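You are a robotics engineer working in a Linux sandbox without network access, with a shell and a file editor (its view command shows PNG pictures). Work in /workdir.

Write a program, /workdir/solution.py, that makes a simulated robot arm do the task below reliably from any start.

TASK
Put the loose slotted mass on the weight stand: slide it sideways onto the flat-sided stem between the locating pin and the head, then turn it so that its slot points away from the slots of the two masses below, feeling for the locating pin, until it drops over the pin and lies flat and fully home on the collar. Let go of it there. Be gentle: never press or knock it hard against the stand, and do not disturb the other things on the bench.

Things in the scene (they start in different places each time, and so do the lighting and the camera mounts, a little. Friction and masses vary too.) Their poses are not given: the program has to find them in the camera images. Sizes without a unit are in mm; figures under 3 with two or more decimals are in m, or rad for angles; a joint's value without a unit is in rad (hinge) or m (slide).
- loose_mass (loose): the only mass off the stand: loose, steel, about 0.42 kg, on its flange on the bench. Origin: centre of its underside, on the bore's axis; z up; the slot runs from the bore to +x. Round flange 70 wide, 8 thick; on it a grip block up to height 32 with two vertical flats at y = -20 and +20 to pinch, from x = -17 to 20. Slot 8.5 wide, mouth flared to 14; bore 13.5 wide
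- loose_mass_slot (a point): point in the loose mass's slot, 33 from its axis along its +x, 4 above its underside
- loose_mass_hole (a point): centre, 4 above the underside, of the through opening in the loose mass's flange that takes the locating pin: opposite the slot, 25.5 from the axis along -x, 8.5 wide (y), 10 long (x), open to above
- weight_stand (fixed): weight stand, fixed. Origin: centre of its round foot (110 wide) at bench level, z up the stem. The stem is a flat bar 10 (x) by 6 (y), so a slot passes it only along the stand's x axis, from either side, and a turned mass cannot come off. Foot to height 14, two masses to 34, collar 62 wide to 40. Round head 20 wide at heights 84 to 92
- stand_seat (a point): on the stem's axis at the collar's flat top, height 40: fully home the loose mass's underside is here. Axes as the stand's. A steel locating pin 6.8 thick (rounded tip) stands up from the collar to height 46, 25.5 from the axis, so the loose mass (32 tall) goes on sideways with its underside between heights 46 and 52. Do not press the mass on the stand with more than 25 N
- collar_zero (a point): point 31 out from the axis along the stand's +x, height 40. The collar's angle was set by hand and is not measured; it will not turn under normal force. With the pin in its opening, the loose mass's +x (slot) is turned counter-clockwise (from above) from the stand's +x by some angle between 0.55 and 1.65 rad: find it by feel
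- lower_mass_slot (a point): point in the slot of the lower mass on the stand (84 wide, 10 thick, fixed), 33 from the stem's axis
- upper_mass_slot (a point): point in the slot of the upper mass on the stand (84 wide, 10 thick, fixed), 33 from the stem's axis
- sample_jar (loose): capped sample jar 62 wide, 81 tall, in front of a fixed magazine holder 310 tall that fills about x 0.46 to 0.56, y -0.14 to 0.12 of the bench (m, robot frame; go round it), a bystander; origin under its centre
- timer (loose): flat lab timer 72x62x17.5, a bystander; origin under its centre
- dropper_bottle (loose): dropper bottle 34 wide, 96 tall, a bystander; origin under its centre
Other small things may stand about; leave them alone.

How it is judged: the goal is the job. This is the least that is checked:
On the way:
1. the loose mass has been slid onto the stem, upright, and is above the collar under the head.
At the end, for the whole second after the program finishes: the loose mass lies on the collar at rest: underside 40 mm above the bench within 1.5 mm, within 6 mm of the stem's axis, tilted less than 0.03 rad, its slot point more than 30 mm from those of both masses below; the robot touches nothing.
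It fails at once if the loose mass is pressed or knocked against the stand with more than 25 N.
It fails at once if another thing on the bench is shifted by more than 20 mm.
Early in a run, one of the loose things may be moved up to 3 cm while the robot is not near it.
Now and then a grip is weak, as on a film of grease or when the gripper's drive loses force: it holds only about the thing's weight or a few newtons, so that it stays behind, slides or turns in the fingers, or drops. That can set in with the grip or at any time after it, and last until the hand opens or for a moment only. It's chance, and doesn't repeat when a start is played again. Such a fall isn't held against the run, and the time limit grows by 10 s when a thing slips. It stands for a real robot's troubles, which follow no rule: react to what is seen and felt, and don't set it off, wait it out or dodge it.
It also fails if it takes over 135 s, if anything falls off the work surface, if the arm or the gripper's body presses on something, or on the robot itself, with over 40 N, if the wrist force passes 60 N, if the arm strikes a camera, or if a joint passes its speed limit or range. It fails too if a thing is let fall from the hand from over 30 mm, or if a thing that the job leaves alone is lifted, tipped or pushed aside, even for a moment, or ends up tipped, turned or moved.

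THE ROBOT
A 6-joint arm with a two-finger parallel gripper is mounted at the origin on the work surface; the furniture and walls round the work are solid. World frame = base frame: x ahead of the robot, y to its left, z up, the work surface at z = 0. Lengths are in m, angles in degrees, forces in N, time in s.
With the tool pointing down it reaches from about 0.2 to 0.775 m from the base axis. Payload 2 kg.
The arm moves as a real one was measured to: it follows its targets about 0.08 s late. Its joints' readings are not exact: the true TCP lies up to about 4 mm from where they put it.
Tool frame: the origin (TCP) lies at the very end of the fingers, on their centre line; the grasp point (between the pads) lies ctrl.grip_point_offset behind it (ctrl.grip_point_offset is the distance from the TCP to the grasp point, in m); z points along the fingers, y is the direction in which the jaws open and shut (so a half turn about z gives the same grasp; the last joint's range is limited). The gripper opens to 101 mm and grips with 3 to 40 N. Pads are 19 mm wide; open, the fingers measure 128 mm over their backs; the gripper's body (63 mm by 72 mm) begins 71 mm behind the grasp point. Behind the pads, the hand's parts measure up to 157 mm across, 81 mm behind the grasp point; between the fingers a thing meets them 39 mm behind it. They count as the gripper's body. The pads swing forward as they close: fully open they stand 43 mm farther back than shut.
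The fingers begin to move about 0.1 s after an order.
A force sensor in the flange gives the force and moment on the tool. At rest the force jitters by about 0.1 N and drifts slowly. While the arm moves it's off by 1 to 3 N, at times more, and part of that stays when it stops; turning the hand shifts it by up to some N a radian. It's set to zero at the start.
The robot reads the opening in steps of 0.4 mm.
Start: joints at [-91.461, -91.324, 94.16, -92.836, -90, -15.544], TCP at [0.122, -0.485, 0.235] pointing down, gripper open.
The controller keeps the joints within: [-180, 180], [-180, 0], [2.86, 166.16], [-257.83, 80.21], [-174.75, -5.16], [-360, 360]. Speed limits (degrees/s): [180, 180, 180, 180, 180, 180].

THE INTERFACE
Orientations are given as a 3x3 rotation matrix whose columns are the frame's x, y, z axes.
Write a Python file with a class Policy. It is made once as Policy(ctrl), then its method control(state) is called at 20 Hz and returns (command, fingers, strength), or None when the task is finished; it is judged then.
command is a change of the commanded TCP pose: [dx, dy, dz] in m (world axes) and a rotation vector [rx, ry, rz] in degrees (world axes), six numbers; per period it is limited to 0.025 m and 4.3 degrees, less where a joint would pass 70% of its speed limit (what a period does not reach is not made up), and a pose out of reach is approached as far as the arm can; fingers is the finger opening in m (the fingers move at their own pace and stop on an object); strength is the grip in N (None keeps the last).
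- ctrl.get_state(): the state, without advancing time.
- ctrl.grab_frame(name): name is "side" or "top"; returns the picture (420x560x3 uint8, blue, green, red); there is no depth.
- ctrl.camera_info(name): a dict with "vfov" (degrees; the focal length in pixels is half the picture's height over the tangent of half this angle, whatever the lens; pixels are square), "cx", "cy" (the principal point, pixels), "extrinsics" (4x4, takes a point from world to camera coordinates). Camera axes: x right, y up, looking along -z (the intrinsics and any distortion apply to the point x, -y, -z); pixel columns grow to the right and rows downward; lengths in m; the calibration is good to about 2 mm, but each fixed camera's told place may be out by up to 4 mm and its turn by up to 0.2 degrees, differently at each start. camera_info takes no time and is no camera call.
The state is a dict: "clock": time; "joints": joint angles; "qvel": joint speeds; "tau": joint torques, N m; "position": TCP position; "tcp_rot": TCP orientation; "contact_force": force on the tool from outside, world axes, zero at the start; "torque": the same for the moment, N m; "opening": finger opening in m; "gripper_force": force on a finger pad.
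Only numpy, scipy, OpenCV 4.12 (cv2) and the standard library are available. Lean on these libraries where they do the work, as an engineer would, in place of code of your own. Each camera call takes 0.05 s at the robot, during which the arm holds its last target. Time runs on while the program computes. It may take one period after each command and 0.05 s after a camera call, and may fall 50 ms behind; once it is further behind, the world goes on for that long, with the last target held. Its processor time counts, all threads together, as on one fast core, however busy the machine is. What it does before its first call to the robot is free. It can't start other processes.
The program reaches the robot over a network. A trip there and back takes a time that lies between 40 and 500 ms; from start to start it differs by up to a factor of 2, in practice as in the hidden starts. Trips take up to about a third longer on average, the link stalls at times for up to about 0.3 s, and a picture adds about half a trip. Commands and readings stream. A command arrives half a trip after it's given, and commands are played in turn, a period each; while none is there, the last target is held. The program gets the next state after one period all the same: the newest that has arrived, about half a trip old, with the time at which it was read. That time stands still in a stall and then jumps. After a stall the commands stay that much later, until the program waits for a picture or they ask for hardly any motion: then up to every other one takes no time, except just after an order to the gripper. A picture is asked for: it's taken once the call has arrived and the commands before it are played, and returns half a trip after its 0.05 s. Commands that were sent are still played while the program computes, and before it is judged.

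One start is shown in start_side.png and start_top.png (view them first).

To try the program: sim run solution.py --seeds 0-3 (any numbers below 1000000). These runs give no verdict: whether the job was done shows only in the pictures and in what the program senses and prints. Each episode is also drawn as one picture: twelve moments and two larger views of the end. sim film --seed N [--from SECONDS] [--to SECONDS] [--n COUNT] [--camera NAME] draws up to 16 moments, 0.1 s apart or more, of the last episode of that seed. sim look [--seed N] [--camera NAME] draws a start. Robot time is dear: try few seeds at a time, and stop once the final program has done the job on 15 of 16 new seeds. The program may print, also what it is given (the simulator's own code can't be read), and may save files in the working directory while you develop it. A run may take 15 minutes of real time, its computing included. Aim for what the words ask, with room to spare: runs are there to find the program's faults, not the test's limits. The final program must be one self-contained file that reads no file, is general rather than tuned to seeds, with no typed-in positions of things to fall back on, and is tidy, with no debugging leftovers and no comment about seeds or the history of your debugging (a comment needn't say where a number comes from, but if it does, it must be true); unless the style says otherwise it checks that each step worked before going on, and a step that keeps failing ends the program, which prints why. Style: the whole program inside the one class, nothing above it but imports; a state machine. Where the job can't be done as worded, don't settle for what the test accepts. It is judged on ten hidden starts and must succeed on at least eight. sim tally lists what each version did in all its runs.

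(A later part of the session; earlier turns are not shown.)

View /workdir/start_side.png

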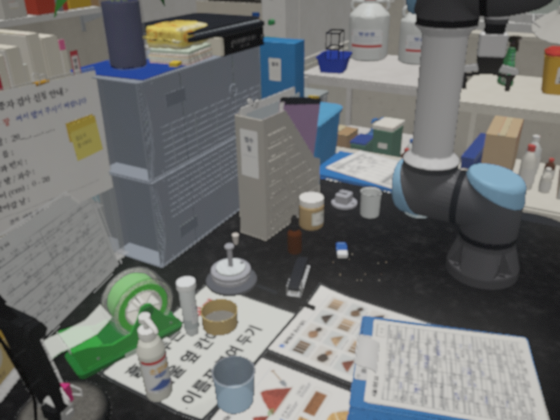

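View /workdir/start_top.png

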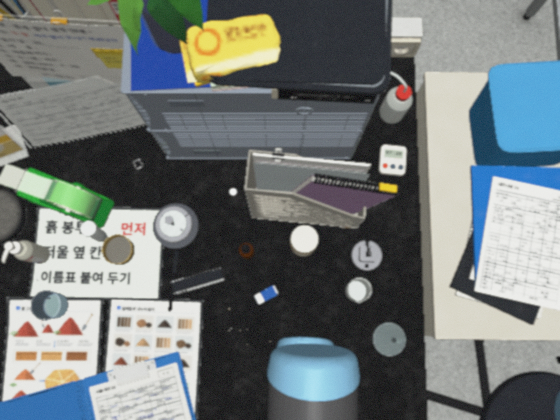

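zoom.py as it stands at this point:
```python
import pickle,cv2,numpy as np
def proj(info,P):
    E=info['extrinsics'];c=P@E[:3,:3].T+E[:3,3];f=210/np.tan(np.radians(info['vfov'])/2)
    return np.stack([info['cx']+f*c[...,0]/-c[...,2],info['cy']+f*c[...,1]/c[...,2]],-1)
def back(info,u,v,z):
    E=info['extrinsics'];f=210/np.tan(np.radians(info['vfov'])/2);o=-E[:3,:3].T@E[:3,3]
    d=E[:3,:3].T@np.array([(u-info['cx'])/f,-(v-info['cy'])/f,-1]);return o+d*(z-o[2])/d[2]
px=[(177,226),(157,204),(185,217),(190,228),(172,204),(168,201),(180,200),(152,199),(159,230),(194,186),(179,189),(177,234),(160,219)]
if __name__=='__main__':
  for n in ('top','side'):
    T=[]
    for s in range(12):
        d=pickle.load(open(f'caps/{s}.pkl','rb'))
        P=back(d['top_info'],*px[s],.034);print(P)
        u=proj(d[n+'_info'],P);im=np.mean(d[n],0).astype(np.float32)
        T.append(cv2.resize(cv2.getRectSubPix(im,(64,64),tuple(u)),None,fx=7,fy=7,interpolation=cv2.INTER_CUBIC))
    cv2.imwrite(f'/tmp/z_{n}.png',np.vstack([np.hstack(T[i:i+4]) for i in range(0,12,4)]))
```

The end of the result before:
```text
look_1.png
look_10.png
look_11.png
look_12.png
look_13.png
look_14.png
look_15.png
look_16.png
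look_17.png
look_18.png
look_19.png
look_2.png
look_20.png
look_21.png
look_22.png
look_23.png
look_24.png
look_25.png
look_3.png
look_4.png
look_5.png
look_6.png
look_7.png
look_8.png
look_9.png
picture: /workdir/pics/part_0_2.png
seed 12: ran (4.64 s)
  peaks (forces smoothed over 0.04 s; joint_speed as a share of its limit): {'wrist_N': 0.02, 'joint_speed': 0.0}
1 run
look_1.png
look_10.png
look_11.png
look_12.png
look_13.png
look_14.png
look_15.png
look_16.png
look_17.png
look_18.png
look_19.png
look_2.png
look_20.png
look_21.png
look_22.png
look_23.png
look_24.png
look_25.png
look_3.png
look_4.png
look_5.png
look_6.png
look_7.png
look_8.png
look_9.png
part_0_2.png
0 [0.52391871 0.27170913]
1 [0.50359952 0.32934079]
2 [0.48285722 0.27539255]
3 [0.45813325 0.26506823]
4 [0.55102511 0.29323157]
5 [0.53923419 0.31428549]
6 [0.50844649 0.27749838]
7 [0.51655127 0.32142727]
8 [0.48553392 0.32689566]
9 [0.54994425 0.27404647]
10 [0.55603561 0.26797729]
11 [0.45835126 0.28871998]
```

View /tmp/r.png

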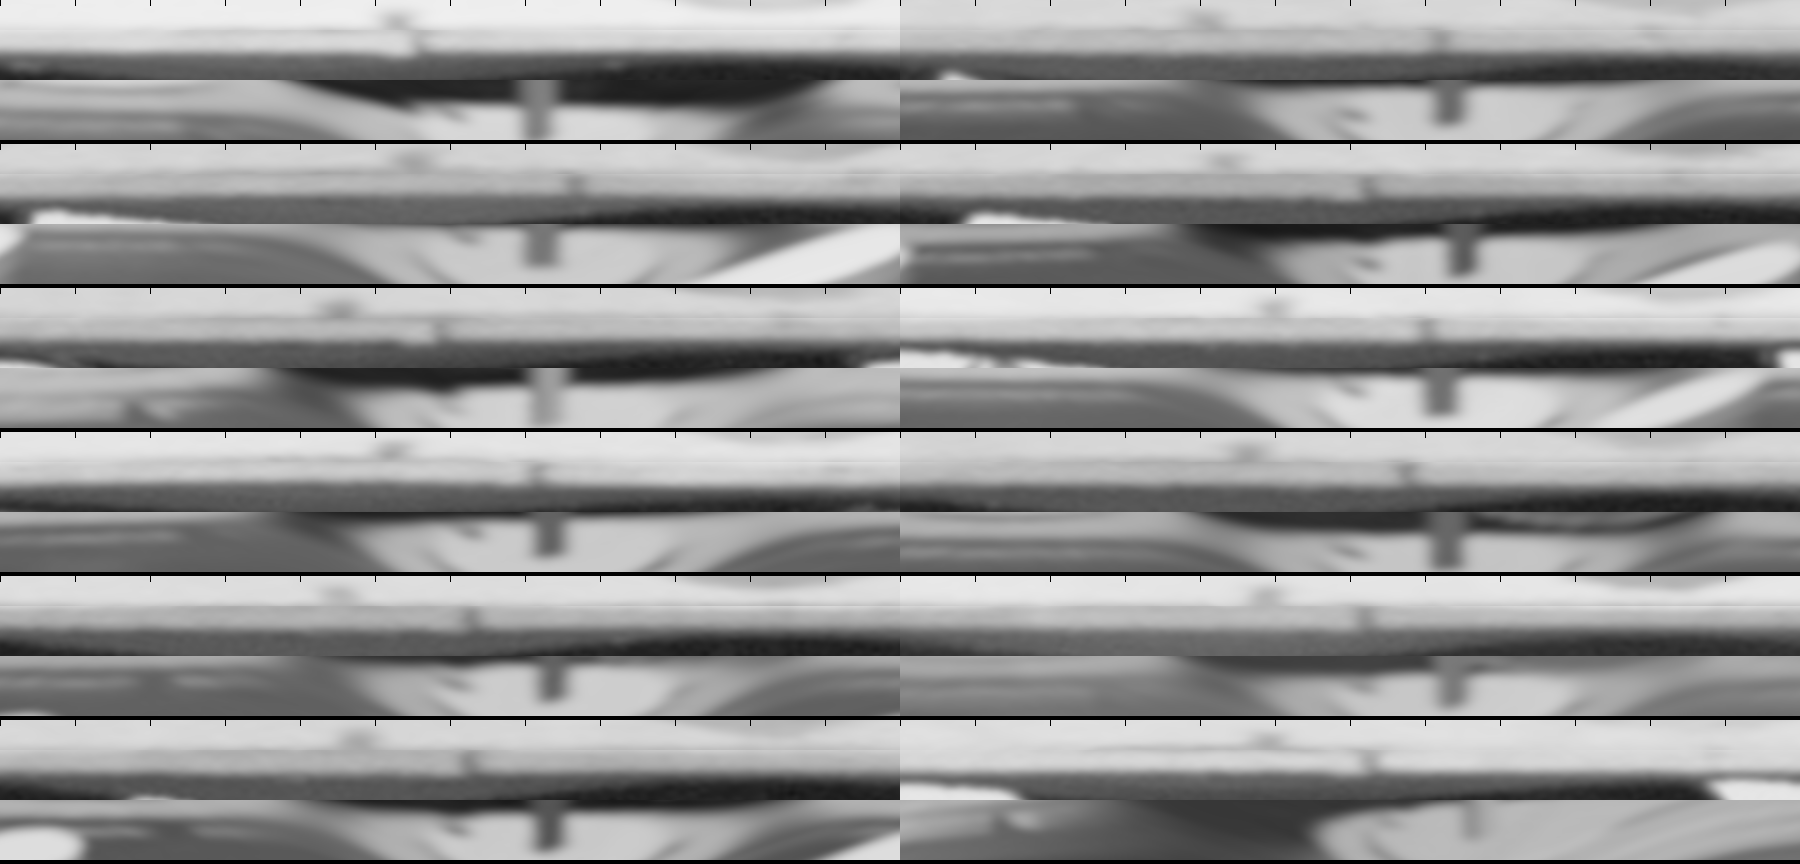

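```bash
cd /workdir; cat > z2.py <<'E'
from zoom import *
m=[(367,255),(378,246),(246,251),(373,251),(247,266),(366,252),(364,249),(368,251),(251,261),(248,248),(241,252),(388,269)]
T=[]
for s in range(12):
    d=pickle.load(open(f'caps/{s}.pkl','rb'));im=np.mean(d['top'],0).astype(np.float32);print(back(d['top_info'],*m[s],.01))
    T.append(cv2.resize(cv2.getRectSubPix(im,(48,48),m[s]),None,fx=8,fy=8,interpolation=cv2.INTER_CUBIC))
cv2.imwrite('/tmp/z.png',np.vstack([np.hstack(T[i:i+4]) for i in range(0,12,4)]).clip(0,255).astype('u1'))
d=pickle.load(open(f'caps/5.pkl','rb'))
X,Y=np.meshgrid(np.arange(.75,.1,-.001),np.arange(.6,-.4,-.001),indexing='ij')
u=proj(d['top_info'],np.stack([X,Y,0*X],-1)).astype('f4');I=cv2.remap(d['top'][0],u,None,1)
I=(255*(I/255.)**.7).astype('u1');I[50::100,::3]=(0,0,255);I[::3,::100]=(0,0,255)
cv2.imwrite('/tmp/plan.png',I)
E
python3 z2.py
```

View /tmp/z.png

View /tmp/plan.png

```text
[ 0.40770043 -0.14286542  0.01      ]
[ 0.39350759 -0.18658985  0.01      ]
[0.40141542 0.13003962 0.01      ]
[ 0.39531232 -0.16958121  0.01      ]
[0.39480505 0.12446892 0.01      ]
[ 0.39859623 -0.15668174  0.01      ]
[ 0.40204697 -0.16169162  0.01      ]
[ 0.39063131 -0.18031269  0.01      ]
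[0.39302415 0.11517819 0.01      ]
[0.40891282 0.12997329 0.01      ]
[0.40128234 0.12040802 0.01      ]
[ 0.38247907 -0.20252526  0.01      ]
```

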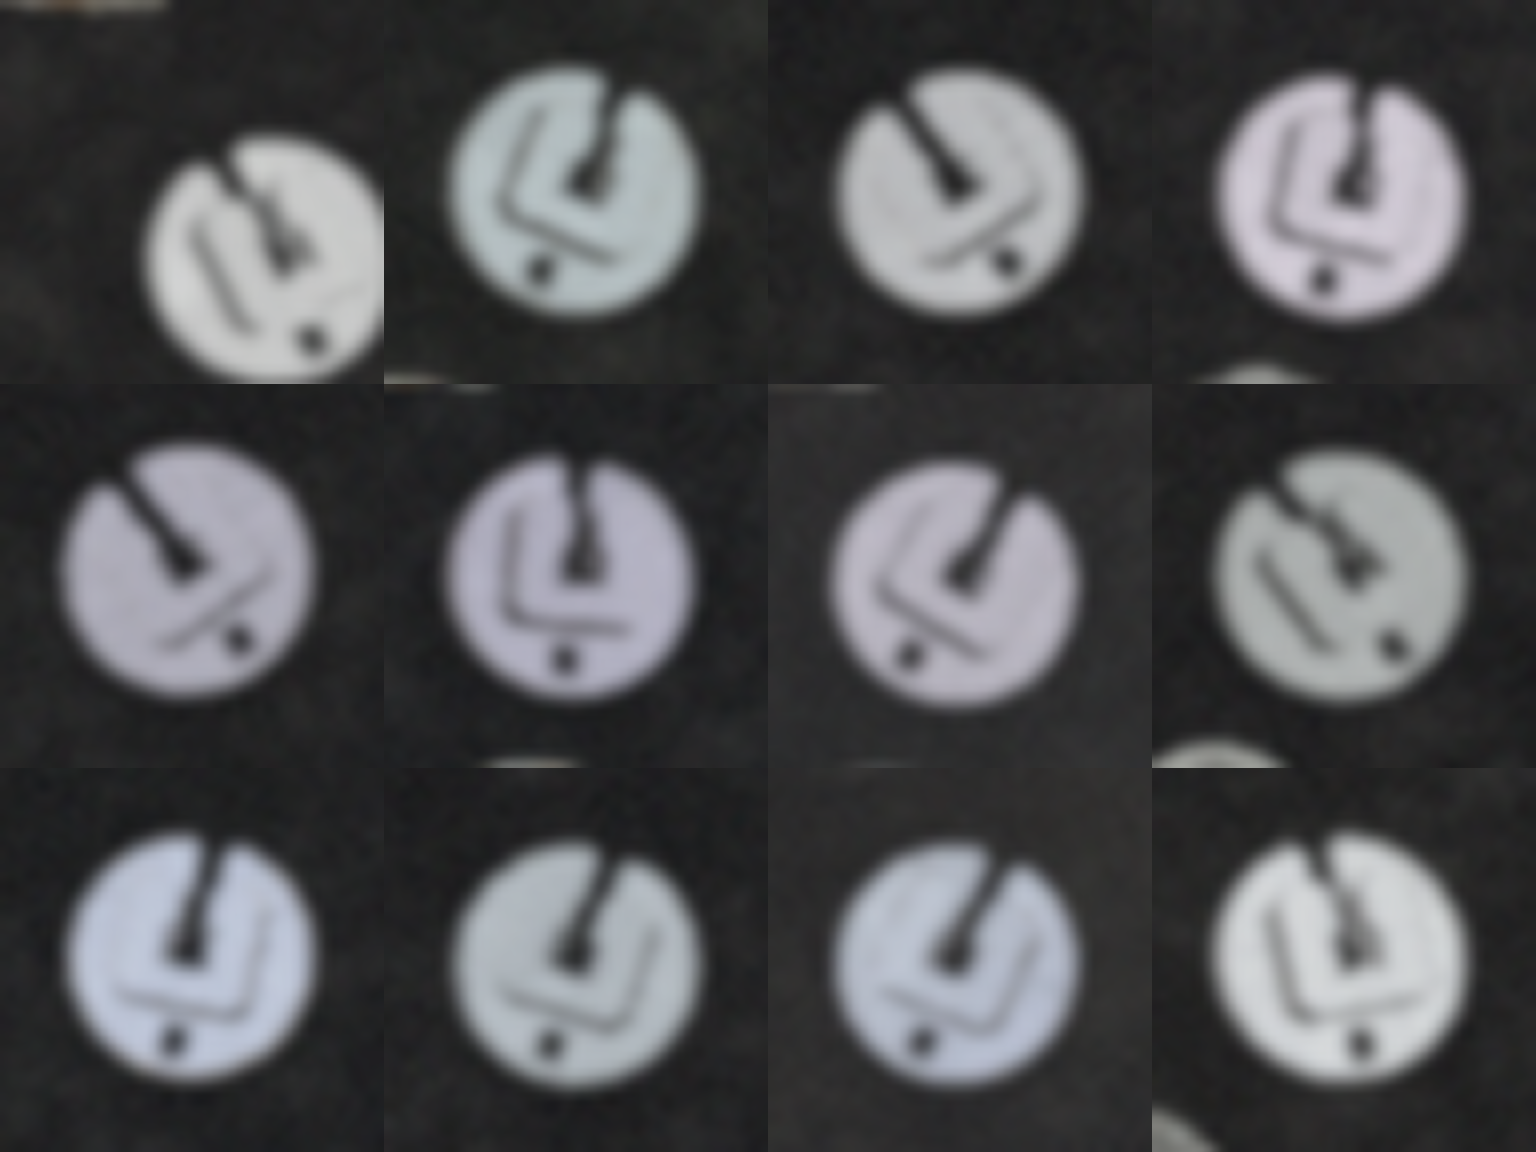

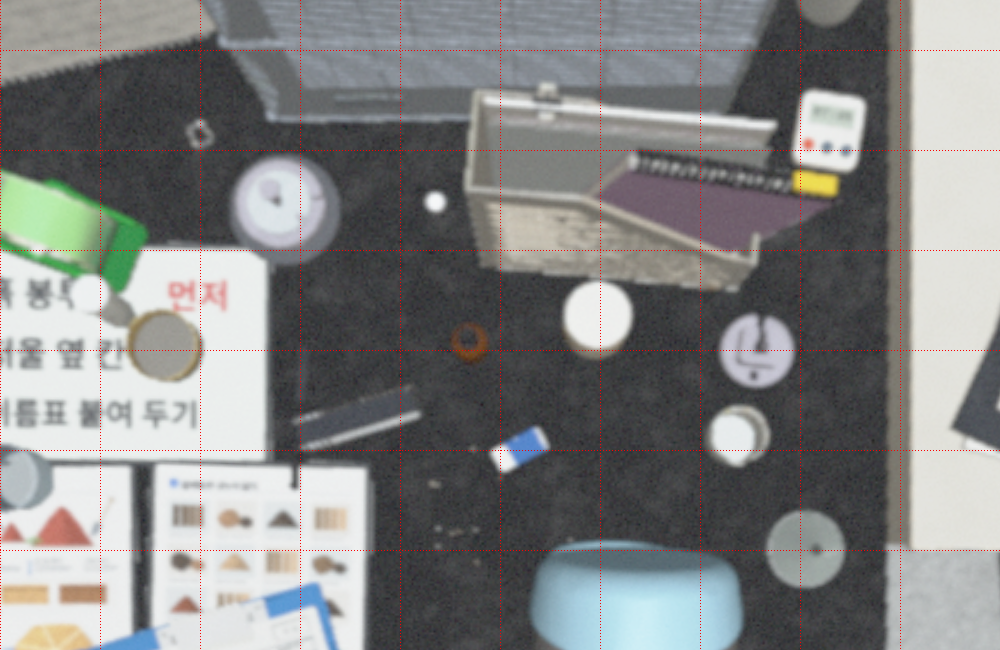

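```bash
cd /workdir; mkdir -p src; cat > src/vision.py <<'E'

    # ------------------------------------------------------------------ geometry

    @staticmethod
    def _rz(deg):
        return Rotation.from_euler("z", deg, degrees=True).as_matrix()

    @staticmethod
    def _wrap(deg):
        return (deg + 180.0) % 360.0 - 180.0

    @staticmethod
    def _arc(radius, start=0.0, stop=350.0, count=36):
        a = np.radians(np.linspace(start, stop, count))
        return radius * np.stack([np.cos(a), np.sin(a)], 1)

    def _camera(self, name):
        info = self.ctrl.camera_info(name)
        ext = np.asarray(info["extrinsics"], float)
        rot, shift = ext[:3, :3], 1000.0 * ext[:3, 3]
        return SimpleNamespace(
            rot=rot, shift=shift, eye=-rot.T @ shift, centre=np.array([info["cx"], info["cy"]]),
            focal=210.0 / np.tan(np.radians(info["vfov"]) / 2))

    @staticmethod
    def _project(cam, points):
        p = np.asarray(points) @ cam.rot.T + cam.shift
        return cam.centre + cam.focal * p[..., :2] * [-1, 1] / p[..., 2:]

    # -------------------------------------------------------------------- vision
    # A model is a list of prisms (outlines, bottom, top, top's shade, walls' shades), painted
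    # in order. The grey value of each shade is solved for, so the lighting does not matter.

    def _mass_model(self):
        bore = self._arc(6.75, 321, 39, 9)
        flange = np.vstack([self._arc(35, 11.5, 348.5), [[29, -4.25]], bore, [[29, 4.25]]])
        hole = np.array([[-30.5, -4.25], [-30.5, 4.25], [-20.5, 4.25], [-20.5, -4.25]])
        block = np.vstack([[[20, 4.25], [20, 20], [-17, 20], [-17, -20], [20, -20], [20, -4.25]],
                           bore])
        return [([flange, hole], 0, 8, 1, (2, 3, 4, 5)), ([block], 8, 32, 1, (2, 3, 4, 5))]

    def _stand_model(self):
        return [([self._arc(55)], 0, 8, 1, (1,)),
                ([self._arc(42)], 14, 34, 2, (3, 4, 5, 6)),
                ([self._arc(31)], 34, 40, 7, (8,)),
                ([self._arc(5.3, 0, 330, 12)], 40, 84, 9, (9,)),
                ([self._arc(10, 0, 330, 12)], 84, 91, 10, (9,))]

    def _render(self, cam, model, origin, rot, corner, size):
        """Blurred coverage of each shade in a square patch; shade 0 is the background."""
        fine = 5
        labels = np.zeros((size * fine, size * fine), np.uint8)
        eye = rot.T @ (cam.eye - origin)

        def pixels(outline, height):
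            points = np.column_stack([outline, np.full(len(outline), height)]) @ rot.T + origin
            uv = (self._project(cam, points) - corner + 0.5) * fine - 0.5
            return np.round(16 * uv).astype(np.int32)

        for outlines, bottom, top, top_shade, wall_shades in model:
            for outline in outlines:
                low, high = pixels(outline, bottom), pixels(outline, top)
                walls = np.stack([low, np.roll(low, -1, 0), np.roll(high, -1, 0), high], 1)
                normal = (np.roll(outline, -1, 0) - outline)[:, ::-1] * [1, -1]
                side = np.round(np.arctan2(normal[:, 1], normal[:, 0]) / (np.pi / 2)).astype(int)
                for i in np.flatnonzero(np.sum(normal * (eye[:2] - outline), 1) > 0):
                    cv2.fillConvexPoly(labels, walls[i], wall_shades[side[i] % len(wall_shades)],
                                       shift=4)
            cv2.fillPoly(labels, [pixels(outline, top) for outline in outlines], top_shade, shift=4)
        shades = 1 + max(max(prism[3], *prism[4]) for prism in model)
        layers = [cv2.resize(cv2.compare(labels, shade, cv2.CMP_EQ), (size, size),
                             interpolation=cv2.INTER_AREA) for shade in range(shades)]
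        return cv2.GaussianBlur(np.dstack(layers).astype(np.float32) / 255, (0, 0), 0.85)

    def _fit(self, cam, grey, model, pose, guesses, size):
        """Fit pose(parameters) -> (origin, rotation) to the picture, from the best guess.

        Returns the parameters and the share of the picture's contrast left unexplained.
        """
        def window(x):
            origin, rot = pose(x)
            corner = np.round(self._project(cam, origin + [0, 0, model[-1][2] / 3]) - size / 2)
            patch = cv2.getRectSubPix(grey, (size, size), tuple(corner + (size - 1) / 2))
            body = self._render(cam, model, origin, rot, corner, size)[..., 0] < 0.5
            mask = ndimage.binary_dilation(body, iterations=2)
            return corner, mask, patch[mask].astype(float)

        def residual(x, corner, mask, seen):
            basis = self._render(cam, model, *pose(x), corner, size)[mask].astype(float)
            weight = np.ones(len(seen))
            for _ in range(3):
                weighted = basis.T * weight
                normal = weighted @ basis + 1e-3 * np.eye(basis.shape[1])
                error = (basis @ np.linalg.solve(normal, weighted @ seen) - seen) / (seen.std() + 1)
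                weight = 1 / (1 + (error / 0.3) ** 2)
            return error * np.sqrt(weight)

        x = np.array(min(guesses, key=lambda g: np.std(residual(g, *window(g)))), float)
        for _ in range(2):
            args = window(x)

            def jacobian(x, *args):
                return np.column_stack([residual(x + h, *args) - residual(x - h, *args)
                                        for h in 0.5 * np.eye(len(x))])

            fit = least_squares(residual, x, jacobian, args=args, method="lm", ftol=5e-3, max_nfev=6)
            x = fit.x
        return x, np.std(fit.fun)

    def _plan_view(self, picture, height, cell):
        """The top picture resampled on a level plane within reach, and each cell's place."""
        x, y = np.meshgrid(np.arange(120, 700, cell), np.arange(-450, 550, cell), indexing="ij")
        places = np.dstack([x, y, np.full(x.shape, height)]).astype(float)
        uv = self._project(self.top, places).astype(np.float32)
        return cv2.remap(picture, uv, None, cv2.INTER_LINEAR), places

    @staticmethod
    def _matches(view, template, count):
        """Cells of the best few matches of a square template, best first."""
        score = cv2.matchTemplate(view, template.astype(np.float32), cv2.TM_CCOEFF_NORMED)
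        peaks = np.argwhere(score == cv2.dilate(score, np.ones((15, 15), np.uint8)))
        return peaks[np.argsort(-score[tuple(peaks.T)])[:count]] + len(template) // 2

    def _find_mass(self, grey):
        """Place and yaw of the mass on the bench in the top picture, or None."""
        view, places = self._plan_view(grey, 8, 2)
        x, y = np.mgrid[-42:43:2, -42:43:2]
        disc = np.hypot(x, y) < 35
        gaps = (np.hypot(x, y) < 7) | (abs(y) < 4.25) & ((x > 0) | (abs(x + 25.5) < 5))
        face = cv2.GaussianBlur((~gaps).astype(np.float32), (0, 0), 1.0)
        inner = np.hypot(x, y) < 31
        faces = {yaw: ndimage.rotate(face, yaw, reshape=False, order=1)[inner]
                 for yaw in range(-180, 180, 10)}
        likeness, i, j, yaw = max(
            (np.corrcoef(view[i - 21:i + 22, j - 21:j + 22][inner], turned)[0, 1], i, j, yaw)
            for i, j in self._matches(view, disc, 8) for yaw, turned in faces.items())
        fit, misfit = self._fit(self.top, grey, self._mass_model(),
                                lambda p: (np.array([p[0], p[1], 0.0]), self._rz(p[2])),
                                [[*places[i, j, :2], yaw]], 48)
        self._dbg("mass", fit, likeness, misfit)
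        if likeness < 0.45 or misfit > 0.15:
            return None
        return fit

    def _find_stand(self, grey):
        """Place of the stand in the top picture, or None."""
        view, places = self._plan_view(grey, 34, 2)
        radius = np.hypot(*np.mgrid[-50:51:2, -50:51:2])
        template = np.interp(radius, [3, 8, 30, 32, 40, 44, 52, 56],
                             [0.6, 1, 1, 0.85, 0.85, 0.35, 0.3, 0.2])
        guesses = [places[i, j, :2] for i, j in self._matches(view, template, 3)]
        fit, misfit = self._fit(self.top, grey, self._stand_model(),
                                lambda p: (np.array([*p, 0.0]), np.eye(3)), guesses[:1], 64)
        self._dbg("stand", fit, misfit)
        return np.array([*fit, 0.0]) if misfit < 0.16 else None

    def _find_pin(self, grey, stand):
        """Bearing of the locating pin from the stem: its shaded side is a spot on the collar."""
        towards = (self.top.eye - stand)[:2]
        ring = self._arc(self.PIN_RADIUS, 0, 359, 360) + 2.5 * towards / np.linalg.norm(towards)
        ring -= self._arc(1.5, 0, 359, 360)
        uv = self._project(self.top, stand + np.column_stack([ring, np.full(360, 42.0)]))
        shade = ndimage.map_coordinates(grey, uv.T[::-1], order=1)
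        spot = (ndimage.median_filter(shade, 61, mode="wrap")
                - ndimage.gaussian_filter1d(shade, 4, mode="wrap"))
        self._dbg("pin", self._wrap(np.argmax(spot)), spot.max(), np.roll(spot,-np.argmax(spot))[25:-25].max())
        return float(np.argmax(spot))
E
cat > src/imports.py <<'E'
from collections import deque
from types import SimpleNamespace

import cv2
import numpy as np
from scipy import ndimage
from scipy.optimize import least_squares
from scipy.spatial.transform import Rotation


E
cat > tv.py <<'E'
import pickle,time
exec(open('src/imports.py').read()+'class P:\n    PIN_RADIUS=25.5\n    def _dbg(s,*a): print(*a,end=" | ")\n'+open('src/vision.py').read())
np.set_printoptions(precision=1,suppress=True,legacy='1.25')
def mk(d):
    p=P();p.ctrl=SimpleNamespace(camera_info=lambda n:d[n+'_info']);p.top=p._camera('top');p.side=p._camera('side');return p
def show(p,cam,g,model,o,R,size=72):
    corner=np.round(p._project(cam,o+[0,0,25])-size/2)
    patch=cv2.getRectSubPix(g,(size,size),tuple(corner+(size-1)/2));B=p._render(cam,model,o,R,corner,size)
    m=ndimage.binary_dilation(B[...,0]<.5,iterations=2);c=np.linalg.lstsq(B[m],patch[m],rcond=None)[0];r=B@c
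    return cv2.resize(np.hstack([patch,r,128+2*(patch-r)*m]).clip(0,255).astype('u1'),None,fx=3,fy=3)
if __name__=='__main__':
  T=[]
  for s in range(12):
    d=pickle.load(open(f'caps/{s}.pkl','rb'));p=mk(d)
    for k in range(2):
        g=d['top'][k].astype('f4').mean(-1);t=time.process_time()
        m=p._find_mass(g);st=p._find_stand(g);p._find_pin(g,st)
        h=d['side'][k].astype('f4').mean(-1)
        x,e=p._fit(p.side,h,p._stand_model(),lambda q:(st+q@p.side.rot[:2],np.eye(3)),[np.array([a,b]) for a in range(-12,13,6) for b in range(-12,13,6)],72)
        print(x,round(e,3),round(time.process_time()-t,2))
    T.append(show(p,p.side,h,p._stand_model(),st+x@p.side.rot[:2],np.eye(3)))
  cv2.imwrite('/tmp/z.png',np.vstack([np.hstack(T[i:i+3]) for i in range(0,12,3)]))
E
OMP_NUM_THREADS=1 OPENBLAS_NUM_THREADS=1 python3 tv.py | sed -E 's/([0-9]\.[0-9]{3})[0-9]+/\1/g'
```

View /tmp/z.png

```text
mass [ 387.9 -166.2   24.9] 0.704 0.109 | stand [523.8 272. ] 0.073 | pin -108.0 29.926 4.370 | [ 2.8 -6.9] 0.129 0.51
mass [ 387.9 -166.1   25.1] 0.705 0.109 | stand [523.8 272. ] 0.073 | pin -108.0 29.945 3.140 | [ 2.7 -6.9] 0.129 0.5
mass [ 394.1 -186.8  -26.3] 0.712 0.112 | stand [ 199.9 -196.6] 0.165 | 
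Traceback (most recent call last):
  File "/workdir/tv.py", line 17, in <module>
    m=p._find_mass(g);st=p._find_stand(g);p._find_pin(g,st)
                                          ~~~~~~~~~~~^^^^^^
  File "<string>", line 172, in _find_pin
TypeError: unsupported operand type(s) for -: 'float' and 'NoneType'
```

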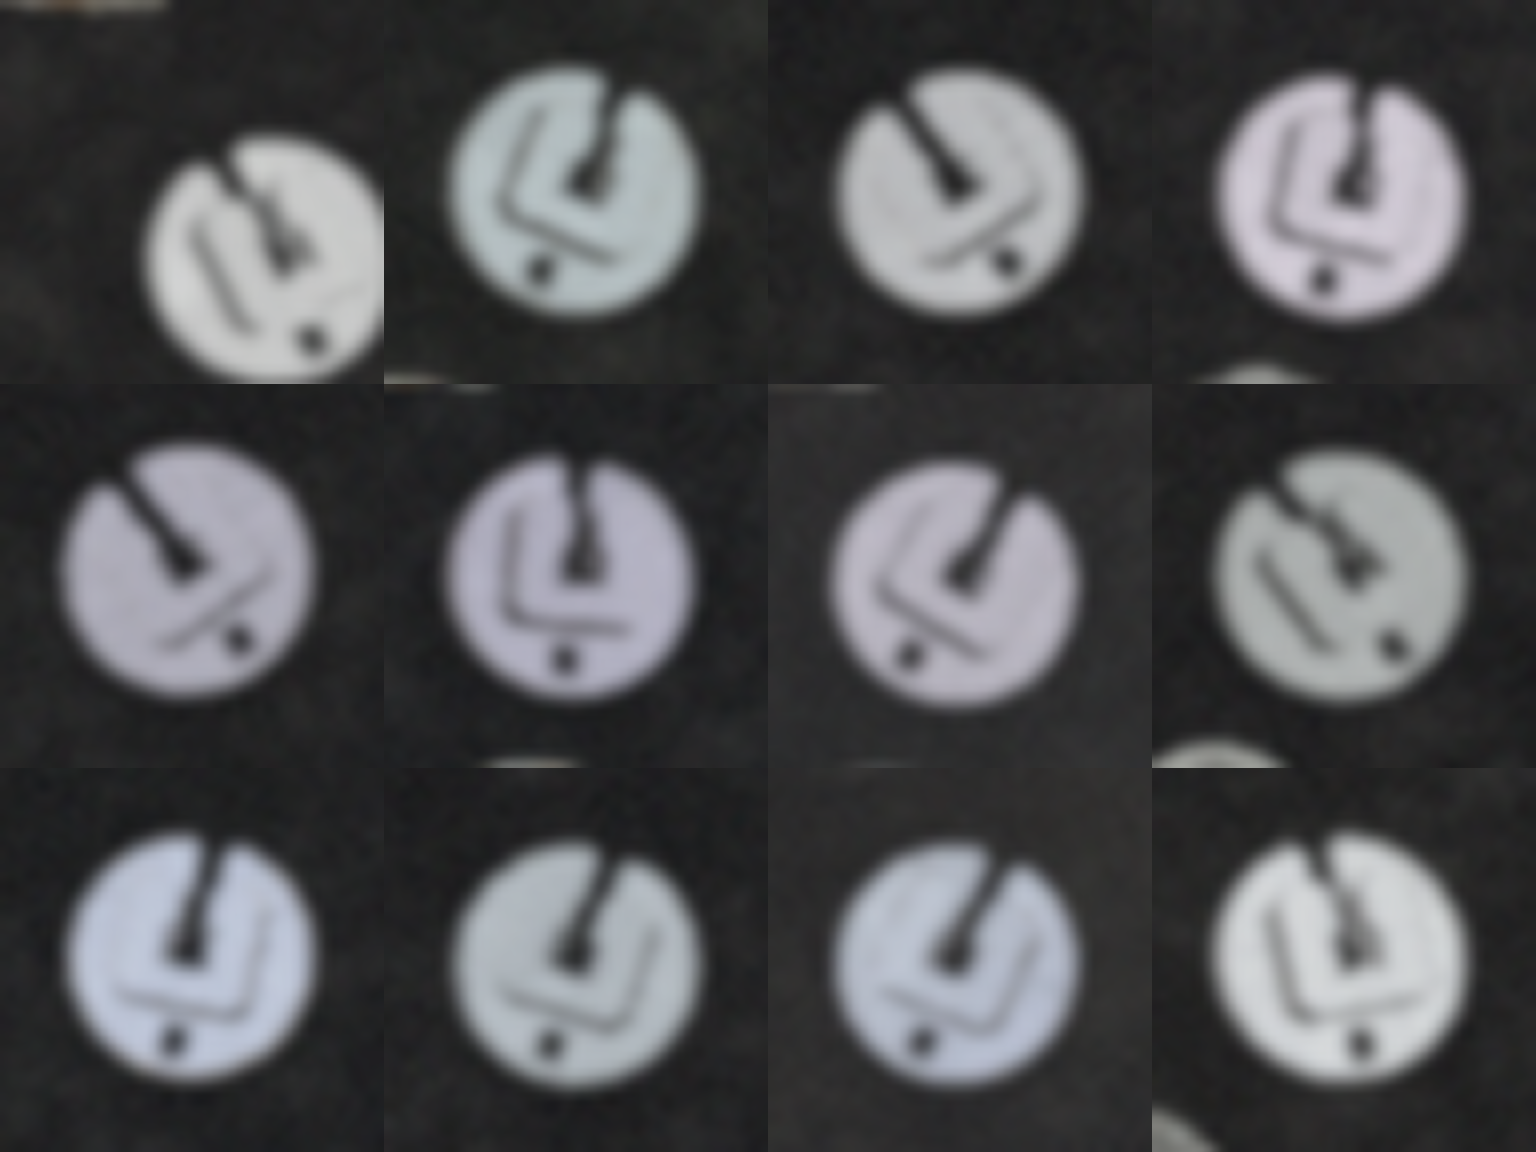

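```bash
cd /workdir; python3 - <<'E'
s=open('src/vision.py').read()
a=s.index('        guesses = [places[i, j, :2]');b=s.index('    def _find_pin')
s=s[:a]+'''        fits = [self._fit(self.top, grey, self._stand_model(),
                          lambda p: (np.array([*p, 0.0]), np.eye(3)), [places[i, j, :2]], 64)
                for i, j in self._matches(view, template, 5)]
        fit, misfit = min(fits, key=lambda f: f[1])
        self._dbg("stand", fit, [f[1] for f in fits])
        return np.array([*fit, 0.0]) if misfit < 0.14 else None

'''+s[b:]
open('src/vision.py','w').write(s)
E
export OMP_NUM_THREADS=1 OPENBLAS_NUM_THREADS=1; python3 tv.py | sed -E 's/([0-9]\.[0-9]{3})[0-9]+/\1/g'; for b in 0.7 1.0; do sed -i -E "s/\(0, 0\), [0-9.]+\)$/&/; s/255, \(0, 0\), [0-9.]+/255, (0, 0), $b/" src/vision.py;  python3 tv.py | sed -E 's/([0-9]\.[0-9]{3})[0-9]+/\1/g' | awk 'NR%6==0'; done
```

View /tmp/z.png

```text
mass [ 387.9 -166.2   24.9] 0.704 0.109 | stand [523.8 272. ] [0.073, 0.156, 0.194, 0.160, 0.136] | pin -108.0 29.926 4.370 | [ 2.8 -6.9] 0.129 0.9
mass [ 387.9 -166.1   25.1] 0.705 0.109 | stand [523.8 272. ] [0.073, 0.156, 0.195, 0.159, 0.136] | pin -108.0 29.945 3.140 | [ 2.7 -6.9] 0.129 0.96
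mass [ 394.1 -186.8  -26.3] 0.712 0.112 | stand [503.9 330.6] [0.165, 0.195, 0.101, 0.152, 0.133] | pin -103.0 31.279 5.632 | [2.1 3.9] 0.175 0.86
mass [ 394.1 -186.8  -25.8] 0.712 0.110 | stand [503.9 330.5] [0.165, 0.195, 0.101, 0.154, 0.132] | pin -102.0 29.792 8.030 | [2.  3.9] 0.175 0.88
mass [401.8 130.1  31.4] 0.905 0.112 | stand [483.  276.1] [0.092, 0.167, 0.152, 0.201, 0.132] | pin -132.0 32.151 4.921 | [-2.  -3.3] 0.134 0.89
mass [401.8 130.2  31.8] 0.905 0.111 | stand [482.9 276.1] [0.092, 0.167, 0.151, 0.202, 0.132] | pin -133.0 31.987 4.488 | [-2.  -3.3] 0.134 0.92
mass [ 394.2 -169.4  -17.3] 0.765 0.129 | stand [459.5 266. ] [0.069, 0.156, 0.197, 0.158, 0.129] | pin -112.0 32.520 2.366 | [-1.4  1.6] 0.134 0.83
mass [ 394.3 -169.5  -15.3] 0.766 0.118 | stand [459.5 266. ] [0.069, 0.156, 0.196, 0.159, 0.130] | pin -112.0 31.644 2.952 | [-1.4  1.6] 0.134 0.85
mass [397.1 125.6  32.4] 0.896 0.108 | stand [551.1 293.3] [0.067, 0.154, 0.203, 0.153, 0.139] | pin -134.0 27.556 11.727 | [-1.1  1. ] 0.158 0.88
mass [397.  125.7  31.6] 0.898 0.109 | stand [551.1 293.3] [0.068, 0.153, 0.203, 0.152, 0.139] | pin -133.0 26.481 12.303 | [-1.1  1.1] 0.158 0.89
mass [ 399.  -155.6   -8.2] 0.768 0.122 | stand [539.1 314.5] [0.081, 0.166, 0.164, 0.201, 0.131] | pin -125.0 29.924 5.674 | [ 0.  -1.1] 0.185 0.95
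mass [ 399.  -155.6   -8.8] 0.766 0.124 | stand [539.2 314.5] [0.081, 0.167, 0.163, 0.200, 0.131] | pin -125.0 30.139 7.360 | [ 0.1 -1.1] 0.185 0.84
mass [ 400.2 -160.7  -30.7] 0.827 0.107 | stand [508.3 277.8] [0.073, 0.151, 0.192, 0.153, 0.119] | pin -148.0 25.589 7.847 | [-1.3  2.1] 0.128 0.98
mass [ 400.1 -160.5  -30.4] 0.829 0.108 | stand [508.3 277.8] [0.072, 0.150, 0.191, 0.153, 0.117] | pin -148.0 26.877 6.535 | [-1.3  2.1] 0.128 0.95
mass [524.8 327.2  40.4] 0.679 0.210 | stand [516.7 321.7] [0.155, 0.089, 0.154, 0.199, 0.133] | pin -140.0 27.190 9.899 | [-2.9 -2.1] 0.189 0.95
mass [524.3 326.7  39.9] 0.688 0.207 | stand [516.7 321.7] [0.156, 0.088, 0.154, 0.199, 0.134] | pin -140.0 27.247 8.999 | [-2.9 -2. ] 0.188 1.0
mass [394.6 115.4 -18. ] 0.874 0.109 | stand [485.6 327. ] [0.158, 0.101, 0.197, 0.152, 0.130] | pin -119.0 30.110 7.582 | [0.4 0.6] 0.169 0.83
mass [394.6 115.4 -18.1] 0.875 0.108 | stand [485.5 327.2] [0.158, 0.100, 0.197, 0.152, 0.130] | pin -119.0 31.163 9.723 | [0.3 0.6] 0.169 0.85
mass [408.1 129.8 -11.8] 0.885 0.126 | stand [550.8 274.3] [0.069, 0.156, 0.156, 0.201, 0.138] | pin -131.0 27.453 7.403 | [ 1.3 -5.6] 0.132 0.92
mass [408.1 129.7 -12. ] 0.883 0.127 | stand [550.8 274.3] [0.069, 0.156, 0.155, 0.201, 0.138] | pin -130.0 28.238 7.672 | [ 1.3 -5.6] 0.132 0.86
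mass [400.7 121.5 -24.1] 0.884 0.107 | stand [555.7 268. ] [0.072, 0.170, 0.150, 0.208, 0.133] | pin -121.0 30.527 11.378 | [-2.3 -3.3] 0.147 1.03
mass [400.6 121.5 -23.2] 0.883 0.108 | stand [555.7 268. ] [0.073, 0.170, 0.150, 0.208, 0.133] | pin -121.0 30.261 9.407 | [-2.3 -3.3] 0.147 0.99
mass [ 383.7 -202.4   11.2] 0.651 0.106 | stand [459.  289.3] [0.190, 0.170, 0.106, 0.146, 0.131] | pin -122.0 24.967 3.231 | [-11.3   4. ] 0.157 0.88
mass [ 383.7 -202.4   11.3] 0.651 0.105 | stand [459.  289.5] [0.190, 0.173, 0.106, 0.146, 0.132] | pin -122.0 23.329 3.447 | [-11.1   4.1] 0.158 0.84
mass [401.8 130.2  32. ] 0.905 0.116 | stand [483.  276.1] [0.096, 0.169, 0.152, 0.201, 0.133] | pin -133.0 31.738 4.426 | [-1.9 -3.2] 0.139 0.94
mass [ 399.  -155.6   -8.8] 0.766 0.129 | stand [539.3 314.5] [0.084, 0.167, 0.162, 0.200, 0.132] | pin -125.0 29.998 7.449 | [ 0.2 -1.1] 0.187 0.89
mass [394.6 115.5 -18.2] 0.875 0.115 | stand [485.5 327.2] [0.159, 0.104, 0.196, 0.153, 0.130] | pin -119.0 30.858 9.876 | [0.4 0.6] 0.17 0.91
mass [ 383.7 -202.4   11.1] 0.651 0.114 | stand [459.1 289.6] [0.190, 0.174, 0.111, 0.146, 0.133] | pin -122.0 22.807 3.436 | [-11.    4.2] 0.162 0.9
mass [401.8 130.2  32. ] 0.905 0.120 | stand [482.9 276.1] [0.091, 0.167, 0.152, 0.202, 0.131] | pin -133.0 31.909 4.464 | [-2.  -3.3] 0.13 0.91
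mass [ 399.  -155.6   -7.8] 0.766 0.129 | stand [539.1 314.4] [0.082, 0.167, 0.163, 0.201, 0.130] | pin -125.0 30.511 7.477 | [-0. -1.] 0.185 0.84
mass [394.5 115.4 -17.4] 0.875 0.116 | stand [485.5 327.1] [0.157, 0.100, 0.197, 0.151, 0.128] | pin -119.0 31.494 9.463 | [0.3 0.6] 0.169 0.89
mass [ 383.7 -202.4   11.2] 0.651 0.111 | stand [459.  289.5] [0.191, 0.171, 0.103, 0.146, 0.131] | pin -122.0 23.353 3.427 | [-11.2   4.2] 0.156 0.95
```

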